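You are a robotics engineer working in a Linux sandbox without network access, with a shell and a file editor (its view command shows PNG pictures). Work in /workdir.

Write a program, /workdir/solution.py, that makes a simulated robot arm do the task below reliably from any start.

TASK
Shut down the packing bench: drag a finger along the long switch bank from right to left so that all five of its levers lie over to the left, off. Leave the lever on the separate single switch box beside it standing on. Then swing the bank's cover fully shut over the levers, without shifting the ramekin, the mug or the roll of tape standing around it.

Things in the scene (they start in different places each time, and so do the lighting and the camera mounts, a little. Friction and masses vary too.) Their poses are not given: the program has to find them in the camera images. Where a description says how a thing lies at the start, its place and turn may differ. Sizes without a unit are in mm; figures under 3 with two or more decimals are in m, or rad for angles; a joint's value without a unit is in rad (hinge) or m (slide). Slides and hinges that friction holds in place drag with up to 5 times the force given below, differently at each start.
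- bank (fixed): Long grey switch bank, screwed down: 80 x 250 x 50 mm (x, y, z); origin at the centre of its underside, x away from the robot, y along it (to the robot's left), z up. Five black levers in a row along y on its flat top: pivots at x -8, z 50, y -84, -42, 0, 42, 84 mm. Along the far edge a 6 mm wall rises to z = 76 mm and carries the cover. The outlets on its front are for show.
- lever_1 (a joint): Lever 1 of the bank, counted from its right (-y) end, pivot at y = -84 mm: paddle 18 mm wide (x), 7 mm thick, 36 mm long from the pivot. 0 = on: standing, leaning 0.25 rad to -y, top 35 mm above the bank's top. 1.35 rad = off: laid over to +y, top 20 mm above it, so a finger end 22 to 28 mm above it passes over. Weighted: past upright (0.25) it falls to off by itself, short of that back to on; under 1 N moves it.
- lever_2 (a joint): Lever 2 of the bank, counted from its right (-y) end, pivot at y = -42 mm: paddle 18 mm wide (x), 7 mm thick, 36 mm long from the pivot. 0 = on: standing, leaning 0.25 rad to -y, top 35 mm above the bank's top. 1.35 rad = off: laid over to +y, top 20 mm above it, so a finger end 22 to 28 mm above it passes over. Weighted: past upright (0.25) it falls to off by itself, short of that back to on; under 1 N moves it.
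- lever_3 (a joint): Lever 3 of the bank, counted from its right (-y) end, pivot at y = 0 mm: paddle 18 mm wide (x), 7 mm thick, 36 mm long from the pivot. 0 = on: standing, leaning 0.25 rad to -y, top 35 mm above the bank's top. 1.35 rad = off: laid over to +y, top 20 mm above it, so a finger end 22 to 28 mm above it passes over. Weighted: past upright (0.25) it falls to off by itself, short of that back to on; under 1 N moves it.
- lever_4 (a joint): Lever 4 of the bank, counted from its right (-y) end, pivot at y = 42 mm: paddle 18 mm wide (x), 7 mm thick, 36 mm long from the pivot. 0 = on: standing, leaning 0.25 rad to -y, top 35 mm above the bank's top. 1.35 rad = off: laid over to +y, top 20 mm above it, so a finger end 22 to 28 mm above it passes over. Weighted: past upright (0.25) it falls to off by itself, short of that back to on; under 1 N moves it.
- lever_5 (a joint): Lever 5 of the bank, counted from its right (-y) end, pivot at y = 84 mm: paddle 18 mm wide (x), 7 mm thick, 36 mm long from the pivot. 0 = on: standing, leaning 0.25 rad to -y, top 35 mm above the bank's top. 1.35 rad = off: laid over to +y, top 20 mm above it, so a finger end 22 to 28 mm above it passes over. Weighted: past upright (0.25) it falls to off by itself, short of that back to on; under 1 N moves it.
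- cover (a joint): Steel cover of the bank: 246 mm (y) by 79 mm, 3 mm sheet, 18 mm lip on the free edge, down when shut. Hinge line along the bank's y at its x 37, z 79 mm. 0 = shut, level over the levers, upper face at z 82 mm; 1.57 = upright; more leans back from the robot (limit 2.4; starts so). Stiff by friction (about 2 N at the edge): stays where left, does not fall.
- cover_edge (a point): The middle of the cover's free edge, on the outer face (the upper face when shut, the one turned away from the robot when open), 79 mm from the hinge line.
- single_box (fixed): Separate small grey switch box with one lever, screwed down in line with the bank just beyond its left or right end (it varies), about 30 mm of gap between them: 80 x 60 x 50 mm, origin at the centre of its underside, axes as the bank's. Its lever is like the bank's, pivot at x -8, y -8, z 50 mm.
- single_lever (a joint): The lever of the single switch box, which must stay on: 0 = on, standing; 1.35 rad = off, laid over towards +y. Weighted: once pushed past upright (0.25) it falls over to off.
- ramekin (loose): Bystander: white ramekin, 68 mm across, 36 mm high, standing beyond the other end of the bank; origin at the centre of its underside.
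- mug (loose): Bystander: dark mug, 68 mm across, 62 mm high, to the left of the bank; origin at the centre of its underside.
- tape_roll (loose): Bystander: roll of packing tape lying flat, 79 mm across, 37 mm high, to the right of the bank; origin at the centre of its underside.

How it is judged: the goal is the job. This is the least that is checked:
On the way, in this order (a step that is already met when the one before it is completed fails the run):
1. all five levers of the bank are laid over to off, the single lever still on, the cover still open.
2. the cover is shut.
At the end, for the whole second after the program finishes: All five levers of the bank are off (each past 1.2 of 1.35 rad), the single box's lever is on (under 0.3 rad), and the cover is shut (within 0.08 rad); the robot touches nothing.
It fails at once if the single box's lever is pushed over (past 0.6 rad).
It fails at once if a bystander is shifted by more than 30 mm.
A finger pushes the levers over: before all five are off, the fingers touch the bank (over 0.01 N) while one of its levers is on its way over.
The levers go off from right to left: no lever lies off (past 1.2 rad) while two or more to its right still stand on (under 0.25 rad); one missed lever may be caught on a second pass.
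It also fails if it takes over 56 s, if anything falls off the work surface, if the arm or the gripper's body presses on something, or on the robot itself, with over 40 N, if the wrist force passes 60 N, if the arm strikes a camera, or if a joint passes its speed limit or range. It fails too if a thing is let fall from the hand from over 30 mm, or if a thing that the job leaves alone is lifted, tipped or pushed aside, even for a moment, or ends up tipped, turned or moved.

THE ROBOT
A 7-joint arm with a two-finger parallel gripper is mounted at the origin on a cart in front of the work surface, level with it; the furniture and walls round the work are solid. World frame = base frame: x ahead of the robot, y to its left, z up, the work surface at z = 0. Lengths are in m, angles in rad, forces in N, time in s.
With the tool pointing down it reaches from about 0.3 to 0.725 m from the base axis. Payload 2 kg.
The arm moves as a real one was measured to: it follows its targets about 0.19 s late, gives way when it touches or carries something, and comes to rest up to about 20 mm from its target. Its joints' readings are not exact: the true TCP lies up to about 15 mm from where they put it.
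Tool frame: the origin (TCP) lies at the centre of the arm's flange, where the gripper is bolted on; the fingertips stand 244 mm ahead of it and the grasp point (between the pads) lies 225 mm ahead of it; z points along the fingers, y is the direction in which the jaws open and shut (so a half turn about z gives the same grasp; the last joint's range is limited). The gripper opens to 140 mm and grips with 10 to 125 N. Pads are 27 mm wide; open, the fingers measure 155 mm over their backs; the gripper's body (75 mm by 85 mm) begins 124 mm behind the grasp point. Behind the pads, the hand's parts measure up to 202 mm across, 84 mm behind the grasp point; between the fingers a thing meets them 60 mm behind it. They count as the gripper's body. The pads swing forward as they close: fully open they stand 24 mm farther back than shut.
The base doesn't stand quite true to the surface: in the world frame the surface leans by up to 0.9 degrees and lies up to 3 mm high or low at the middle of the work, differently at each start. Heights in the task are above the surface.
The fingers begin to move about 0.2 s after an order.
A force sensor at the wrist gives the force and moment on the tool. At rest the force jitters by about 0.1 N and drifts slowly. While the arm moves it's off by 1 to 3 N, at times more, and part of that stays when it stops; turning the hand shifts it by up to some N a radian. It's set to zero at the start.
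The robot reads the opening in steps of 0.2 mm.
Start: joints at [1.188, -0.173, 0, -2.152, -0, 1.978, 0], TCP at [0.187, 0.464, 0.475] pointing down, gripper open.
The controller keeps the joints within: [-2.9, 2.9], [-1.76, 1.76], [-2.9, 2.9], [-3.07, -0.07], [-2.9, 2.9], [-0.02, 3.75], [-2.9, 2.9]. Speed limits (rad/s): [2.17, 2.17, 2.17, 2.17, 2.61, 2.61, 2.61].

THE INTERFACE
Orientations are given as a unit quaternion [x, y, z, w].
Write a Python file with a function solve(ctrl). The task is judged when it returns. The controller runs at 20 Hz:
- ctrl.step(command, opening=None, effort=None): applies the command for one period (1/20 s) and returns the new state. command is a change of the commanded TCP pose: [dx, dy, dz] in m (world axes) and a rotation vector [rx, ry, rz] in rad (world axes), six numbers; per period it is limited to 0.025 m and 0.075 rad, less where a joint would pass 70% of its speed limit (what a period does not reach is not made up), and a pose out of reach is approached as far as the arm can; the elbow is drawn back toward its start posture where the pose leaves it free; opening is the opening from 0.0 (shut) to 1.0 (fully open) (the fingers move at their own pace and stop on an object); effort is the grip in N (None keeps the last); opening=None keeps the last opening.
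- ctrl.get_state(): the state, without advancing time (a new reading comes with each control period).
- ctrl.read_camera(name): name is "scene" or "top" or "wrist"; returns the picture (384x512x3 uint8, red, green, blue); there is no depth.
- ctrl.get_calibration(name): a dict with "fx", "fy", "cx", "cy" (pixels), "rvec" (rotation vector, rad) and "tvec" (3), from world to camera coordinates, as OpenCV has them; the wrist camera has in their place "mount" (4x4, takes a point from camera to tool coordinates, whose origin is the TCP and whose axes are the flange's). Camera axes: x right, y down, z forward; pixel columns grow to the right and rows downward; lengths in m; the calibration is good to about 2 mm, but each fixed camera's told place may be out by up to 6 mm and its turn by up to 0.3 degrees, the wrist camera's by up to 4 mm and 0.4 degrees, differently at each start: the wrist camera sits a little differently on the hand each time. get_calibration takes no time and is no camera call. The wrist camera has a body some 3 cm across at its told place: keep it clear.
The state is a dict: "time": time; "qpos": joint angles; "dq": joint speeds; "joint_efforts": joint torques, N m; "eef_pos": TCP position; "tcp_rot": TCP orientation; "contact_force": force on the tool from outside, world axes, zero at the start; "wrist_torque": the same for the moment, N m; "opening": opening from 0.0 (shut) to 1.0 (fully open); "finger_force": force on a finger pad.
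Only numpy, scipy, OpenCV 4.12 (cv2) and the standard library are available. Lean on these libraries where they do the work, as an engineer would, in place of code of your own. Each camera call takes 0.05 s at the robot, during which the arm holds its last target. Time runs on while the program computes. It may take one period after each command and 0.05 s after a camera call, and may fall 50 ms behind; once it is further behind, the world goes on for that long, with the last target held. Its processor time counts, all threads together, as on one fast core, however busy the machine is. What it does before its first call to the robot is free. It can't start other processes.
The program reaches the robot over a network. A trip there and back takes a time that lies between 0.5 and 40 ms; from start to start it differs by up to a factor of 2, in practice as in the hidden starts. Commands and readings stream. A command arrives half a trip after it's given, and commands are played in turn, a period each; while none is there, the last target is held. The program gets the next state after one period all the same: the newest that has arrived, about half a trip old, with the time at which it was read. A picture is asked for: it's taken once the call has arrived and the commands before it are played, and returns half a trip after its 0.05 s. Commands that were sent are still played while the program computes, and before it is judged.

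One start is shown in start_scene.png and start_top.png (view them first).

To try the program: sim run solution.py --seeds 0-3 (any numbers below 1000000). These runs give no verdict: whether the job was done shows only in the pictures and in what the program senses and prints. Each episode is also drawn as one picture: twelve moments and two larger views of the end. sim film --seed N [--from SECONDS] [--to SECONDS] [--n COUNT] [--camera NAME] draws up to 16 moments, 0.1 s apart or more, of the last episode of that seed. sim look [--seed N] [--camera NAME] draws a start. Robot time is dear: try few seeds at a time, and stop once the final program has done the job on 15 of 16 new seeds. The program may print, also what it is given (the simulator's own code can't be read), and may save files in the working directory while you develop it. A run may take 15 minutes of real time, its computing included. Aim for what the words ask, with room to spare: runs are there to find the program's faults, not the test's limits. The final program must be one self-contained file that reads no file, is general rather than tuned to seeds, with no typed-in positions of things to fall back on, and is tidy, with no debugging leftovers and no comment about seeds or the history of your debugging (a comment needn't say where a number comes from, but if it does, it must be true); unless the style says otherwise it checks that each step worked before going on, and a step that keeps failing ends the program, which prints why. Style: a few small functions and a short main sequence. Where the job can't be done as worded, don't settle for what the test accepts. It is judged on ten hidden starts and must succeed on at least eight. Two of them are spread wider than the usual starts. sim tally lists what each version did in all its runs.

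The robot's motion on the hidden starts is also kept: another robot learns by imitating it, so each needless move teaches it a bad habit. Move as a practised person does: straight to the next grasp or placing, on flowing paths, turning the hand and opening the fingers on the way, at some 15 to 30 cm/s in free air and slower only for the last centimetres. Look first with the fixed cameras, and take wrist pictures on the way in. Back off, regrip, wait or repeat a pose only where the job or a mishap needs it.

View /workdir/start_scene.png

View /workdir/start_top.png

```bash
cd /workdir; ls -la; sim --help; sim run --help; sim look --help; sim film --help; nproc; python -V
```

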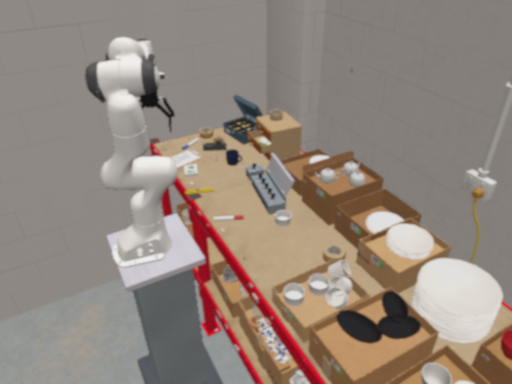

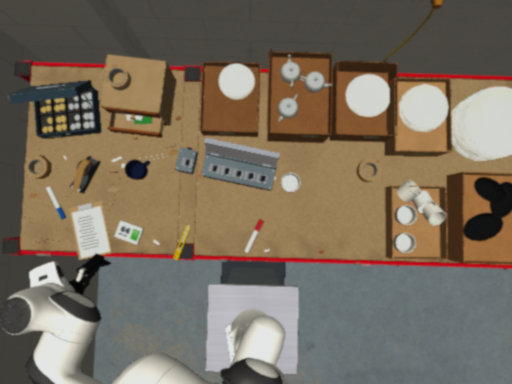

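```text
total 444
drwxr-xr-x  3 agent agent   4096 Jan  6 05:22 .
drwxr-xr-x 23 root  root    4096 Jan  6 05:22 ..
drwxr-xr-x  2 agent agent   4096 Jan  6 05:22 pics
-rw-r--r--  1 agent agent 211048 Jan  1  1970 start_scene.png
-rw-r--r--  1 agent agent 228616 Jan  1  1970 start_top.png
usage: sim [-h] {run,look,film,tally} ...

positional arguments:
  {run,look,film,tally}

options:
  -h, --help            show this help message and exit
usage: sim run [-h] [--seeds SEEDS] [--film] program

positional arguments:
  program

options:
  -h, --help     show this help message and exit
  --seeds SEEDS
  --film
usage: sim look [-h] [--seed SEED] [--camera CAMERA]

options:
  -h, --help       show this help message and exit
  --seed SEED
  --camera CAMERA
usage: sim film [-h] [--seed SEED] [--from START] [--to STOP] [--n N]
                [--camera CAMERA]

options:
  -h, --help       show this help message and exit
  --seed SEED
  --from START
  --to STOP
  --n N
  --camera CAMERA
4
Python 3.13.15
```

```bash
cd /workdir; mkdir -p dev; cat > dev/grab.py <<'E'
import numpy as np, cv2, pickle, time, os
def solve(ctrl):
    d={'state':ctrl.get_state()}
    for n in ('scene','top','wrist'):
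        d[n]=ctrl.read_camera(n); d[n+'_cal']=ctrl.get_calibration(n)
        print(n,d[n+'_cal'])
    print(d['state'])
    k=len([f for f in os.listdir('/workdir/dev') if f.startswith('g_')])
    pickle.dump(d,open(f'/workdir/dev/g_{k}_{int(time.time()*1000)%100000}.pkl','wb'))
E
sim run dev/grab.py --seeds 0-1; ls dev pics; sim look --seed 2 --camera top
```

```text
seed 0: ran (1.46 s)
  peaks (forces smoothed over 0.04 s; joint_speed as a share of its limit): {'wrist_N': 0.04, 'joint_speed': 0.0}
  printed:
    scene {'fx': 418.37436030658336, 'fy': 418.37436030658336, 'cx': 259.07534400847237, 'cy': 187.51207798917258, 'rvec': array([ 2.08447644, -0.56602925,  0.26341249]), 'tvec': array([-0.40769451,  0.23130208,  1.62466426])}
    top {'fx': 404.21909621592357, 'fy': 404.21909621592357, 'cx': 254.02088960764775, 'cy': 192.2502106565525, 'rvec': array([ 2.17994453, -2.17469736,  0.07978513]), 'tvec': array([0.0218542 , 0.50219609, 1.38965232])}
    wrist {'fx': 264.470917988188, 'fy': 264.470917988188, 'cx': 253.79286994228596, 'cy': 192.90978094420055, 'mount': array([[ 5.07197059e-04,  9.75644599e-01,  2.19356696e-01,
            -7.22193693e-02],
           [-9.99999729e-01,  3.77735153e-04,  6.32128685e-04,
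            -1.70198866e-02],
           [ 5.33874202e-04, -2.19356957e-01,  9.75644526e-01,
             2.01959969e-02],
           [ 0.00000000e+00,  0.00000000e+00,  0.00000000e+00,
             1.00000000e+00]])}
    {'time': 0.0, 'qpos': array([ 1.18799236e+00, -1.70591303e-01,  1.47661597e-05, -2.15259575e+00,
           -1.39025883e-07,  1.97839152e+00,  1.44529075e-05]), 'dq': array([-3.66321874e-03, -1.80771747e-03, -3.19742527e-03,  7.79152926e-05,
            1.72167631e-03,  5.55321655e-03,  4.66480187e-04]), 'joint_efforts': array([ -0.10444977, -26.46436015,  -0.28269752,  24.15092657,
             0.64194452,   2.61288421,  -0.02741416]), 'eef_pos': array([0.18684239, 0.46403181, 0.47326684]), 'tcp_rot': array([ 0.82870934,  0.55967631, -0.00149628,  0.00101215]), 'contact_force': array([0., 0., 0.]), 'wrist_torque': array([-0.00152784, -0.00098826, -0.00229811]), 'finger_force': 0.0, 'opening': 0.9999428571428571}
seed 1: ran (1.46 s)
  peaks (forces smoothed over 0.04 s; joint_speed as a share of its limit): {'wrist_N': 0.06, 'joint_speed': 0.0}
  printed:
    scene {'fx': 418.37436030658336, 'fy': 418.37436030658336, 'cx': 259.07534400847237, 'cy': 187.51207798917258, 'rvec': array([ 2.10287128, -0.55195389,  0.27709724]), 'tvec': array([-0.43186495,  0.24128177,  1.60417166])}
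    top {'fx': 404.21909621592357, 'fy': 404.21909621592357, 'cx': 254.02088960764775, 'cy': 192.2502106565525, 'rvec': array([ 2.18183542, -2.22385376,  0.05540893]), 'tvec': array([0.01423586, 0.46725354, 1.4003029 ])}
    wrist {'fx': 264.470917988188, 'fy': 264.470917988188, 'cx': 253.79286994228596, 'cy': 192.90978094420055, 'mount': array([[ 5.07197059e-04,  9.75644599e-01,  2.19356696e-01,
            -7.22194046e-02],
           [-9.99999729e-01,  3.77735153e-04,  6.32128685e-04,
            -1.70193738e-02],
           [ 5.33874202e-04, -2.19356957e-01,  9.75644526e-01,
             2.01953871e-02],
           [ 0.00000000e+00,  0.00000000e+00,  0.00000000e+00,
             1.00000000e+00]])}
    {'time': 0.0, 'qpos': array([ 1.18800177e+00, -1.70540776e-01,  1.74920745e-06, -2.15258551e+00,
            2.42890820e-06,  1.97842334e+00, -4.01384515e-06]), 'dq': array([-3.23227552e-03,  5.66632554e-05,  3.42259271e-03,  2.63164355e-03,
            1.91249934e-03,  2.48368953e-03,  1.52293491e-03]), 'joint_efforts': array([ -0.32221874, -26.07235161,  -0.52380307,  24.25103729,
             0.65698199,   2.65308713,  -0.02674841]), 'eef_pos': array([0.18684874, 0.46404261, 0.4732492 ]), 'tcp_rot': array([ 0.82870541,  0.55968212, -0.00150108,  0.00101261]), 'contact_force': array([0., 0., 0.]), 'wrist_torque': array([ 0.0022678 , -0.00518863,  0.00153511]), 'finger_force': 0.0, 'opening': 0.9999428571428571}
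2 run
dev:
g_0_49516.pkl
g_1_49551.pkl
grab.py

pics:
picture: /workdir/pics/look_1.png
```

```bash
cd /workdir; for s in 3 4 5 6 7 8 9; do sim look --seed $s --camera top; done; ls pics; python -c "
import cv2,numpy as np,glob,pickle
ims=[cv2.imread(f'pics/look_{i}.png') for i in range(1,9)]
print(ims[0].shape)
cv2.imwrite('dev/m.png',np.vstack([np.hstack([cv2.resize(i[60:290,100:420],None,fx=2,fy=2,interpolation=cv2.INTER_CUBIC) for i in ims[k:k+2]]) for k in range(0,8,2)]))
d=pickle.load(open(sorted(glob.glob('dev/g_*'))[0],'rb'))
cv2.imwrite('dev/w.png',np.hstack([cv2.resize(d['wrist'][...,::-1],None,fx=1.5,fy=1.5),cv2.resize(d['top'][110:254,150:342,::-1],None,fx=4,fy=4,interpolation=cv2.INTER_CUBIC)]))
"
```

View /workdir/dev/m.png

View /workdir/dev/w.png

```text
picture: /workdir/pics/look_2.png
picture: /workdir/pics/look_3.png
picture: /workdir/pics/look_4.png
picture: /workdir/pics/look_5.png
picture: /workdir/pics/look_6.png
picture: /workdir/pics/look_7.png
picture: /workdir/pics/look_8.png
look_1.png
look_2.png
look_3.png
look_4.png
look_5.png
look_6.png
look_7.png
look_8.png
(384, 512, 3)
```

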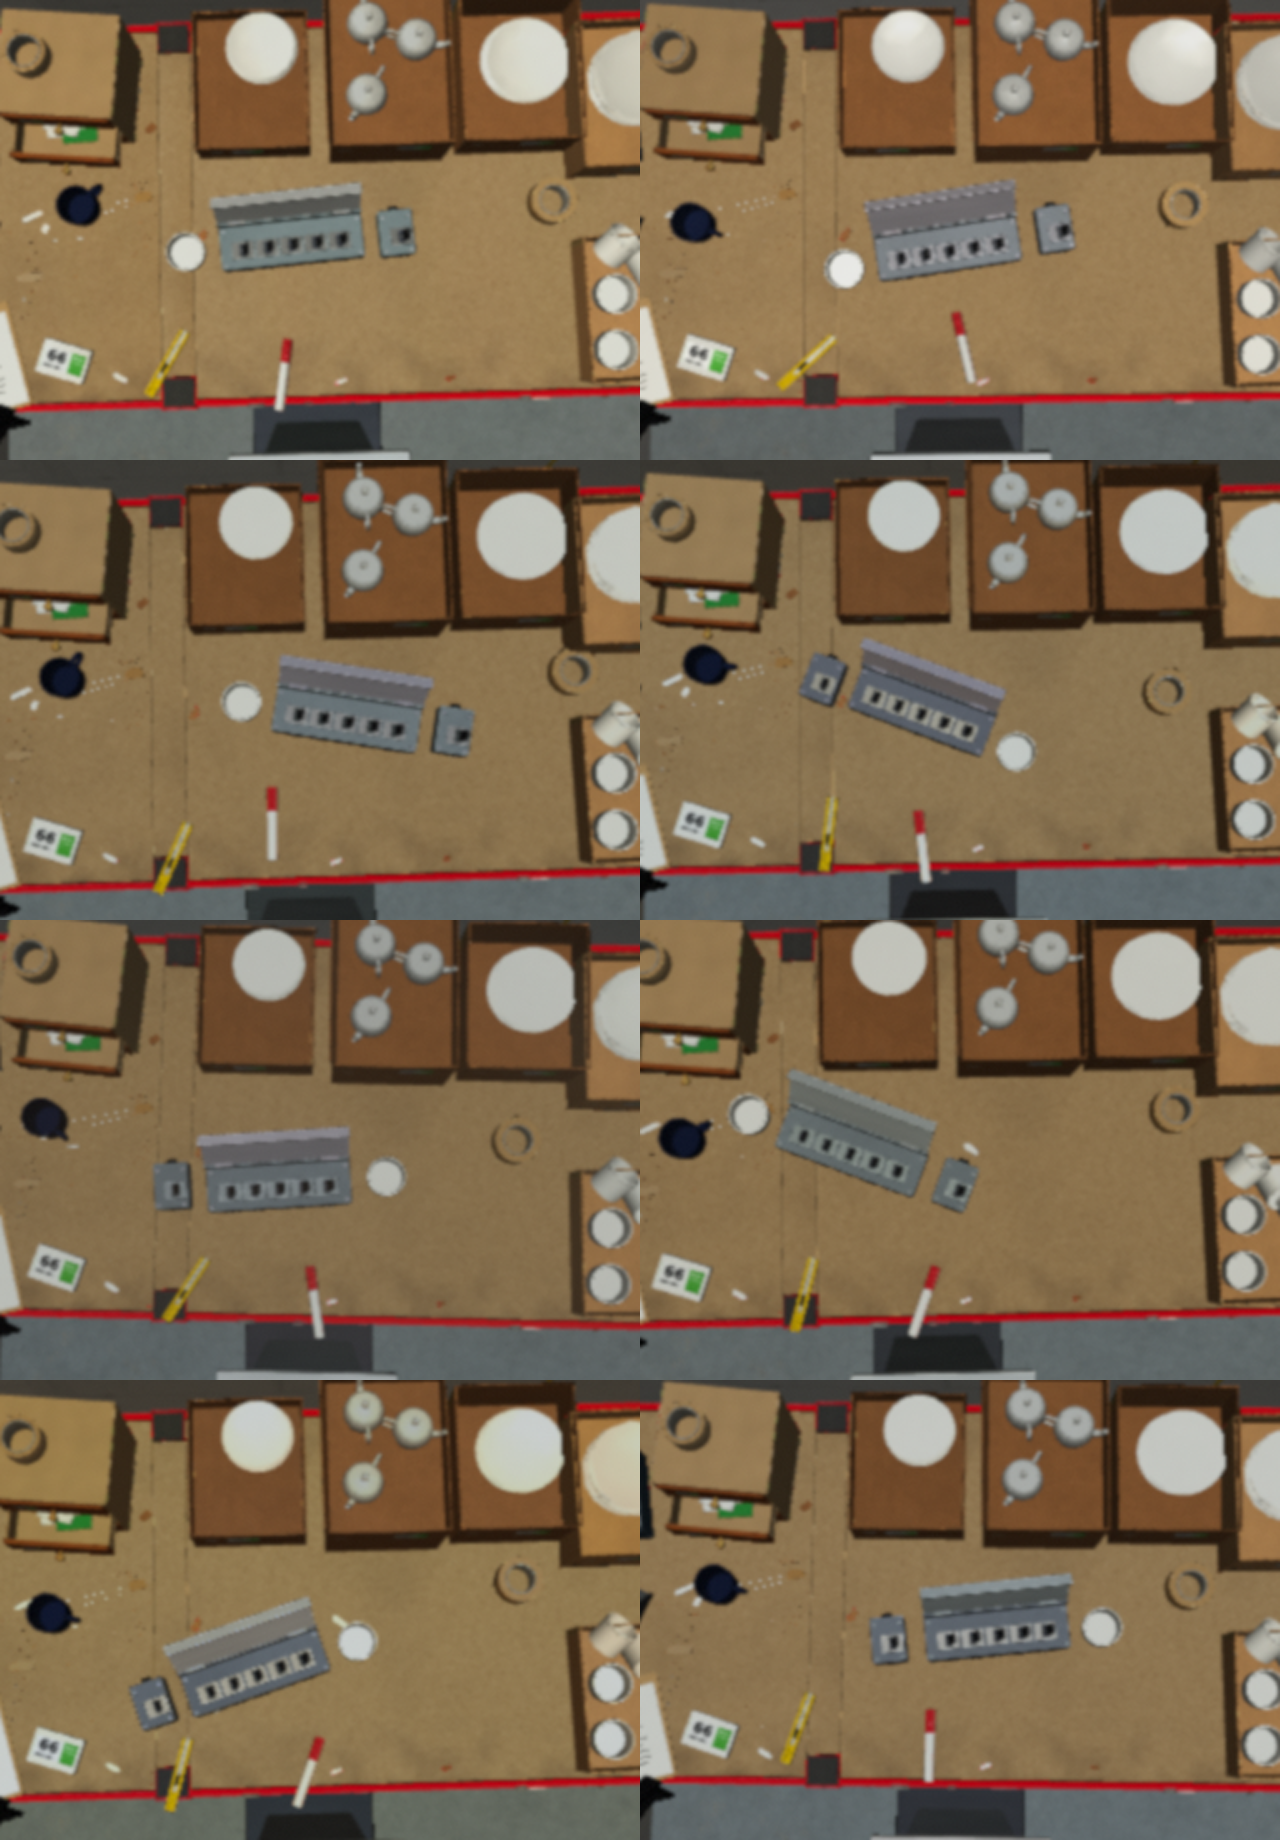

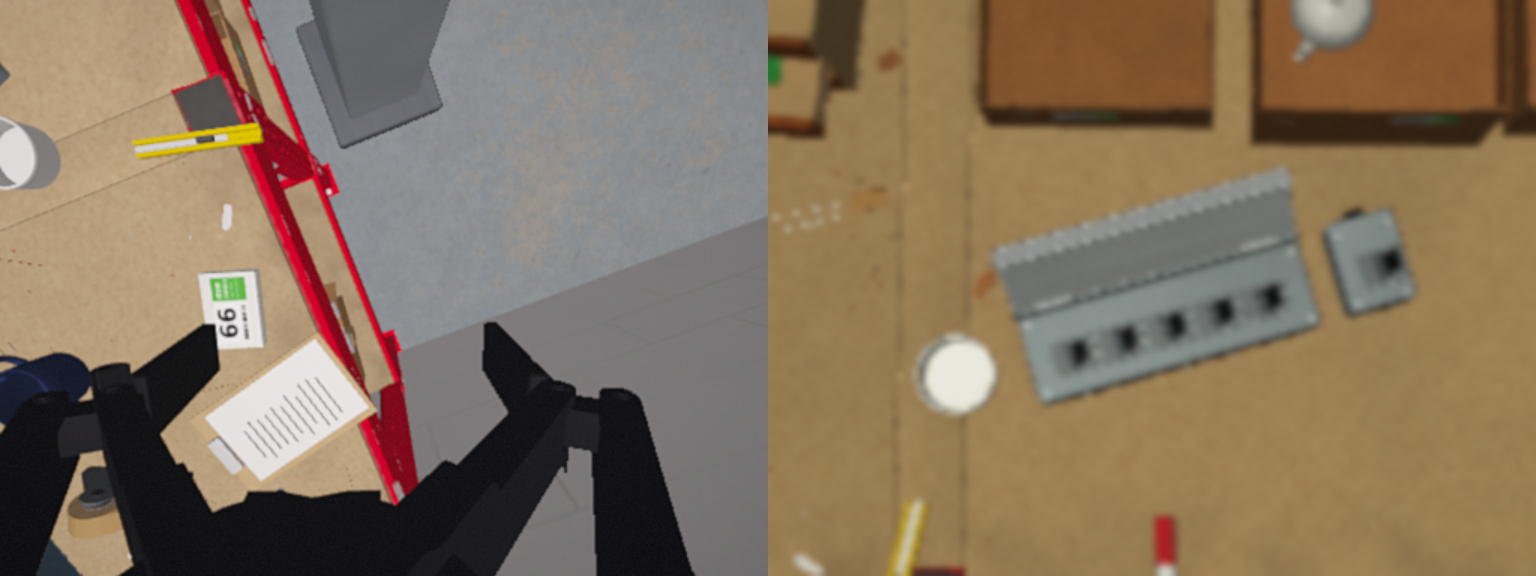

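```bash
cd /workdir; cat > dev/top.py <<'E'
import numpy as np, cv2
from scipy.spatial.transform import Rotation as Rot
LEVER_Y=np.array([-84,-42,0,42,84])*1e-3
def intrinsics(cal):
    return np.array([[cal['fx'],0,cal['cx']],[0,cal['fy'],cal['cy']],[0,0,1]])
def find_bank(img,cal):
    res,x0,y0=0.003,0.25,-0.48
    plane=np.array([[res,0,x0],[0,res,y0],[0,0,0.06]])
    H=Rot.from_rotvec(cal['rvec']).as_matrix()@plane
    H[:,2]+=cal['tvec']
    flat=cv2.warpPerspective(img,intrinsics(cal)@H,(180,320),flags=cv2.INTER_LINEAR|cv2.WARP_INVERSE_MAP).astype(np.float32)
    grey=np.clip((flat[...,2]/(flat[...,0]+1)-0.65)/0.25,0,1)
    lum=flat.mean(2)
    closed=cv2.morphologyEx(lum,cv2.MORPH_CLOSE,np.ones((9,9)))
    dark=cv2.GaussianBlur((closed-lum)/(closed+10),(0,0),1.0)
    grey=cv2.blur(grey,(5,5))
    best=(-1,)
    n=45
    def at(im,R,x,y):
        dx,dy=np.round(R@[x,y]/res).astype(int)
        return im[n+dy:im.shape[0]-n+dy,n+dx:im.shape[1]-n+dx]
    for yaw in np.radians(np.arange(-46,47,2)):
        R=cv2.Rodrigues(np.array([0,0,yaw]))[0][:2,:2]
        s=sum(at(dark,R,-.008,y-.004) for y in LEVER_Y)/5-sum(at(dark,R,-.008,y+.017) for y in LEVER_Y[:4])/4
        s=s*sum(at(grey,R,x,y) for x in(-.028,.02) for y in(-.11,0,.11))/6
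        _,v,_,(i,j)=cv2.minMaxLoc(s)
        if v>best[0]: best=(v,x0+(i+n)*res,y0+(j+n)*res,yaw,s)
    return best
if __name__=='__main__':
    import pickle,glob,time
    ds=[pickle.load(open(f,'rb')) for f in sorted(glob.glob('dev/g_*'))]
    L=[(d['top'],d['top_cal']) for d in ds]+[(cv2.imread(f'pics/look_{i}.png')[...,::-1].copy(),ds[0]['top_cal']) for i in range(1,9)]
    for im,cal in L:
        t=time.process_time();b=find_bank(im,cal);t=time.process_time()-t
        print(np.round(b[:3],3),np.degrees(b[3]),round(t,3))
    # carton front
    d=ds[0]
    def ray(cal,uv):
        R=Rot.from_rotvec(cal['rvec']).as_matrix();return -R.T@cal['tvec'],R.T@np.linalg.inv(intrinsics(cal))@[*uv,1]
    for uv in[(230,141),(230,137),(290,145),(290,138)]:
        o,v=ray(d['top_cal'],uv);print(o,[np.round(o+v*(z-o[2])/v[2],3) for z in(0,.1,.15)])
    cv2.imwrite('dev/w.png',cv2.resize(d['scene'][100:260,190:400,::-1],None,fx=5,fy=5,interpolation=cv2.INTER_CUBIC))
E
python dev/top.py
```

View /workdir/dev/w.png

```text
[0.557 0.511 0.039] 16.0 0.013
[0.615 0.484 0.003] 8.0 0.011
[0.584 0.541 0.054] 8.0 0.011
[0.614 0.532 0.027] 10.0 0.011
[ 0.661  0.514 -0.042] -8.0 0.011
[0.572 0.526 0.069] -22.0 0.011
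[0.518 0.502 0.075] 4.0 0.01
[0.53  0.562 0.189] -20.0 0.011
[0.612 0.454 0.114] 20.0 0.011
[ 0.641  0.526 -0.057] 6.000000000000001 0.01
[0.38946434 0.0133957  1.4254649 ] [array([0.687, 0.11 , 0.   ]), array([0.667, 0.103, 0.1  ]), array([0.656, 0.099, 0.15 ])]
[0.38946434 0.0133957  1.4254649 ] [array([0.702, 0.11 , 0.   ]), array([0.68 , 0.103, 0.1  ]), array([0.669, 0.1  , 0.15 ])]
[0.38946434 0.0133957  1.4254649 ] [array([ 0.673, -0.105,  0.   ]), array([ 0.653, -0.096,  0.1  ]), array([ 0.643, -0.092,  0.15 ])]
[0.38946434 0.0133957  1.4254649 ] [array([ 0.699, -0.105,  0.   ]), array([ 0.677, -0.097,  0.1  ]), array([ 0.666, -0.092,  0.15 ])]
```

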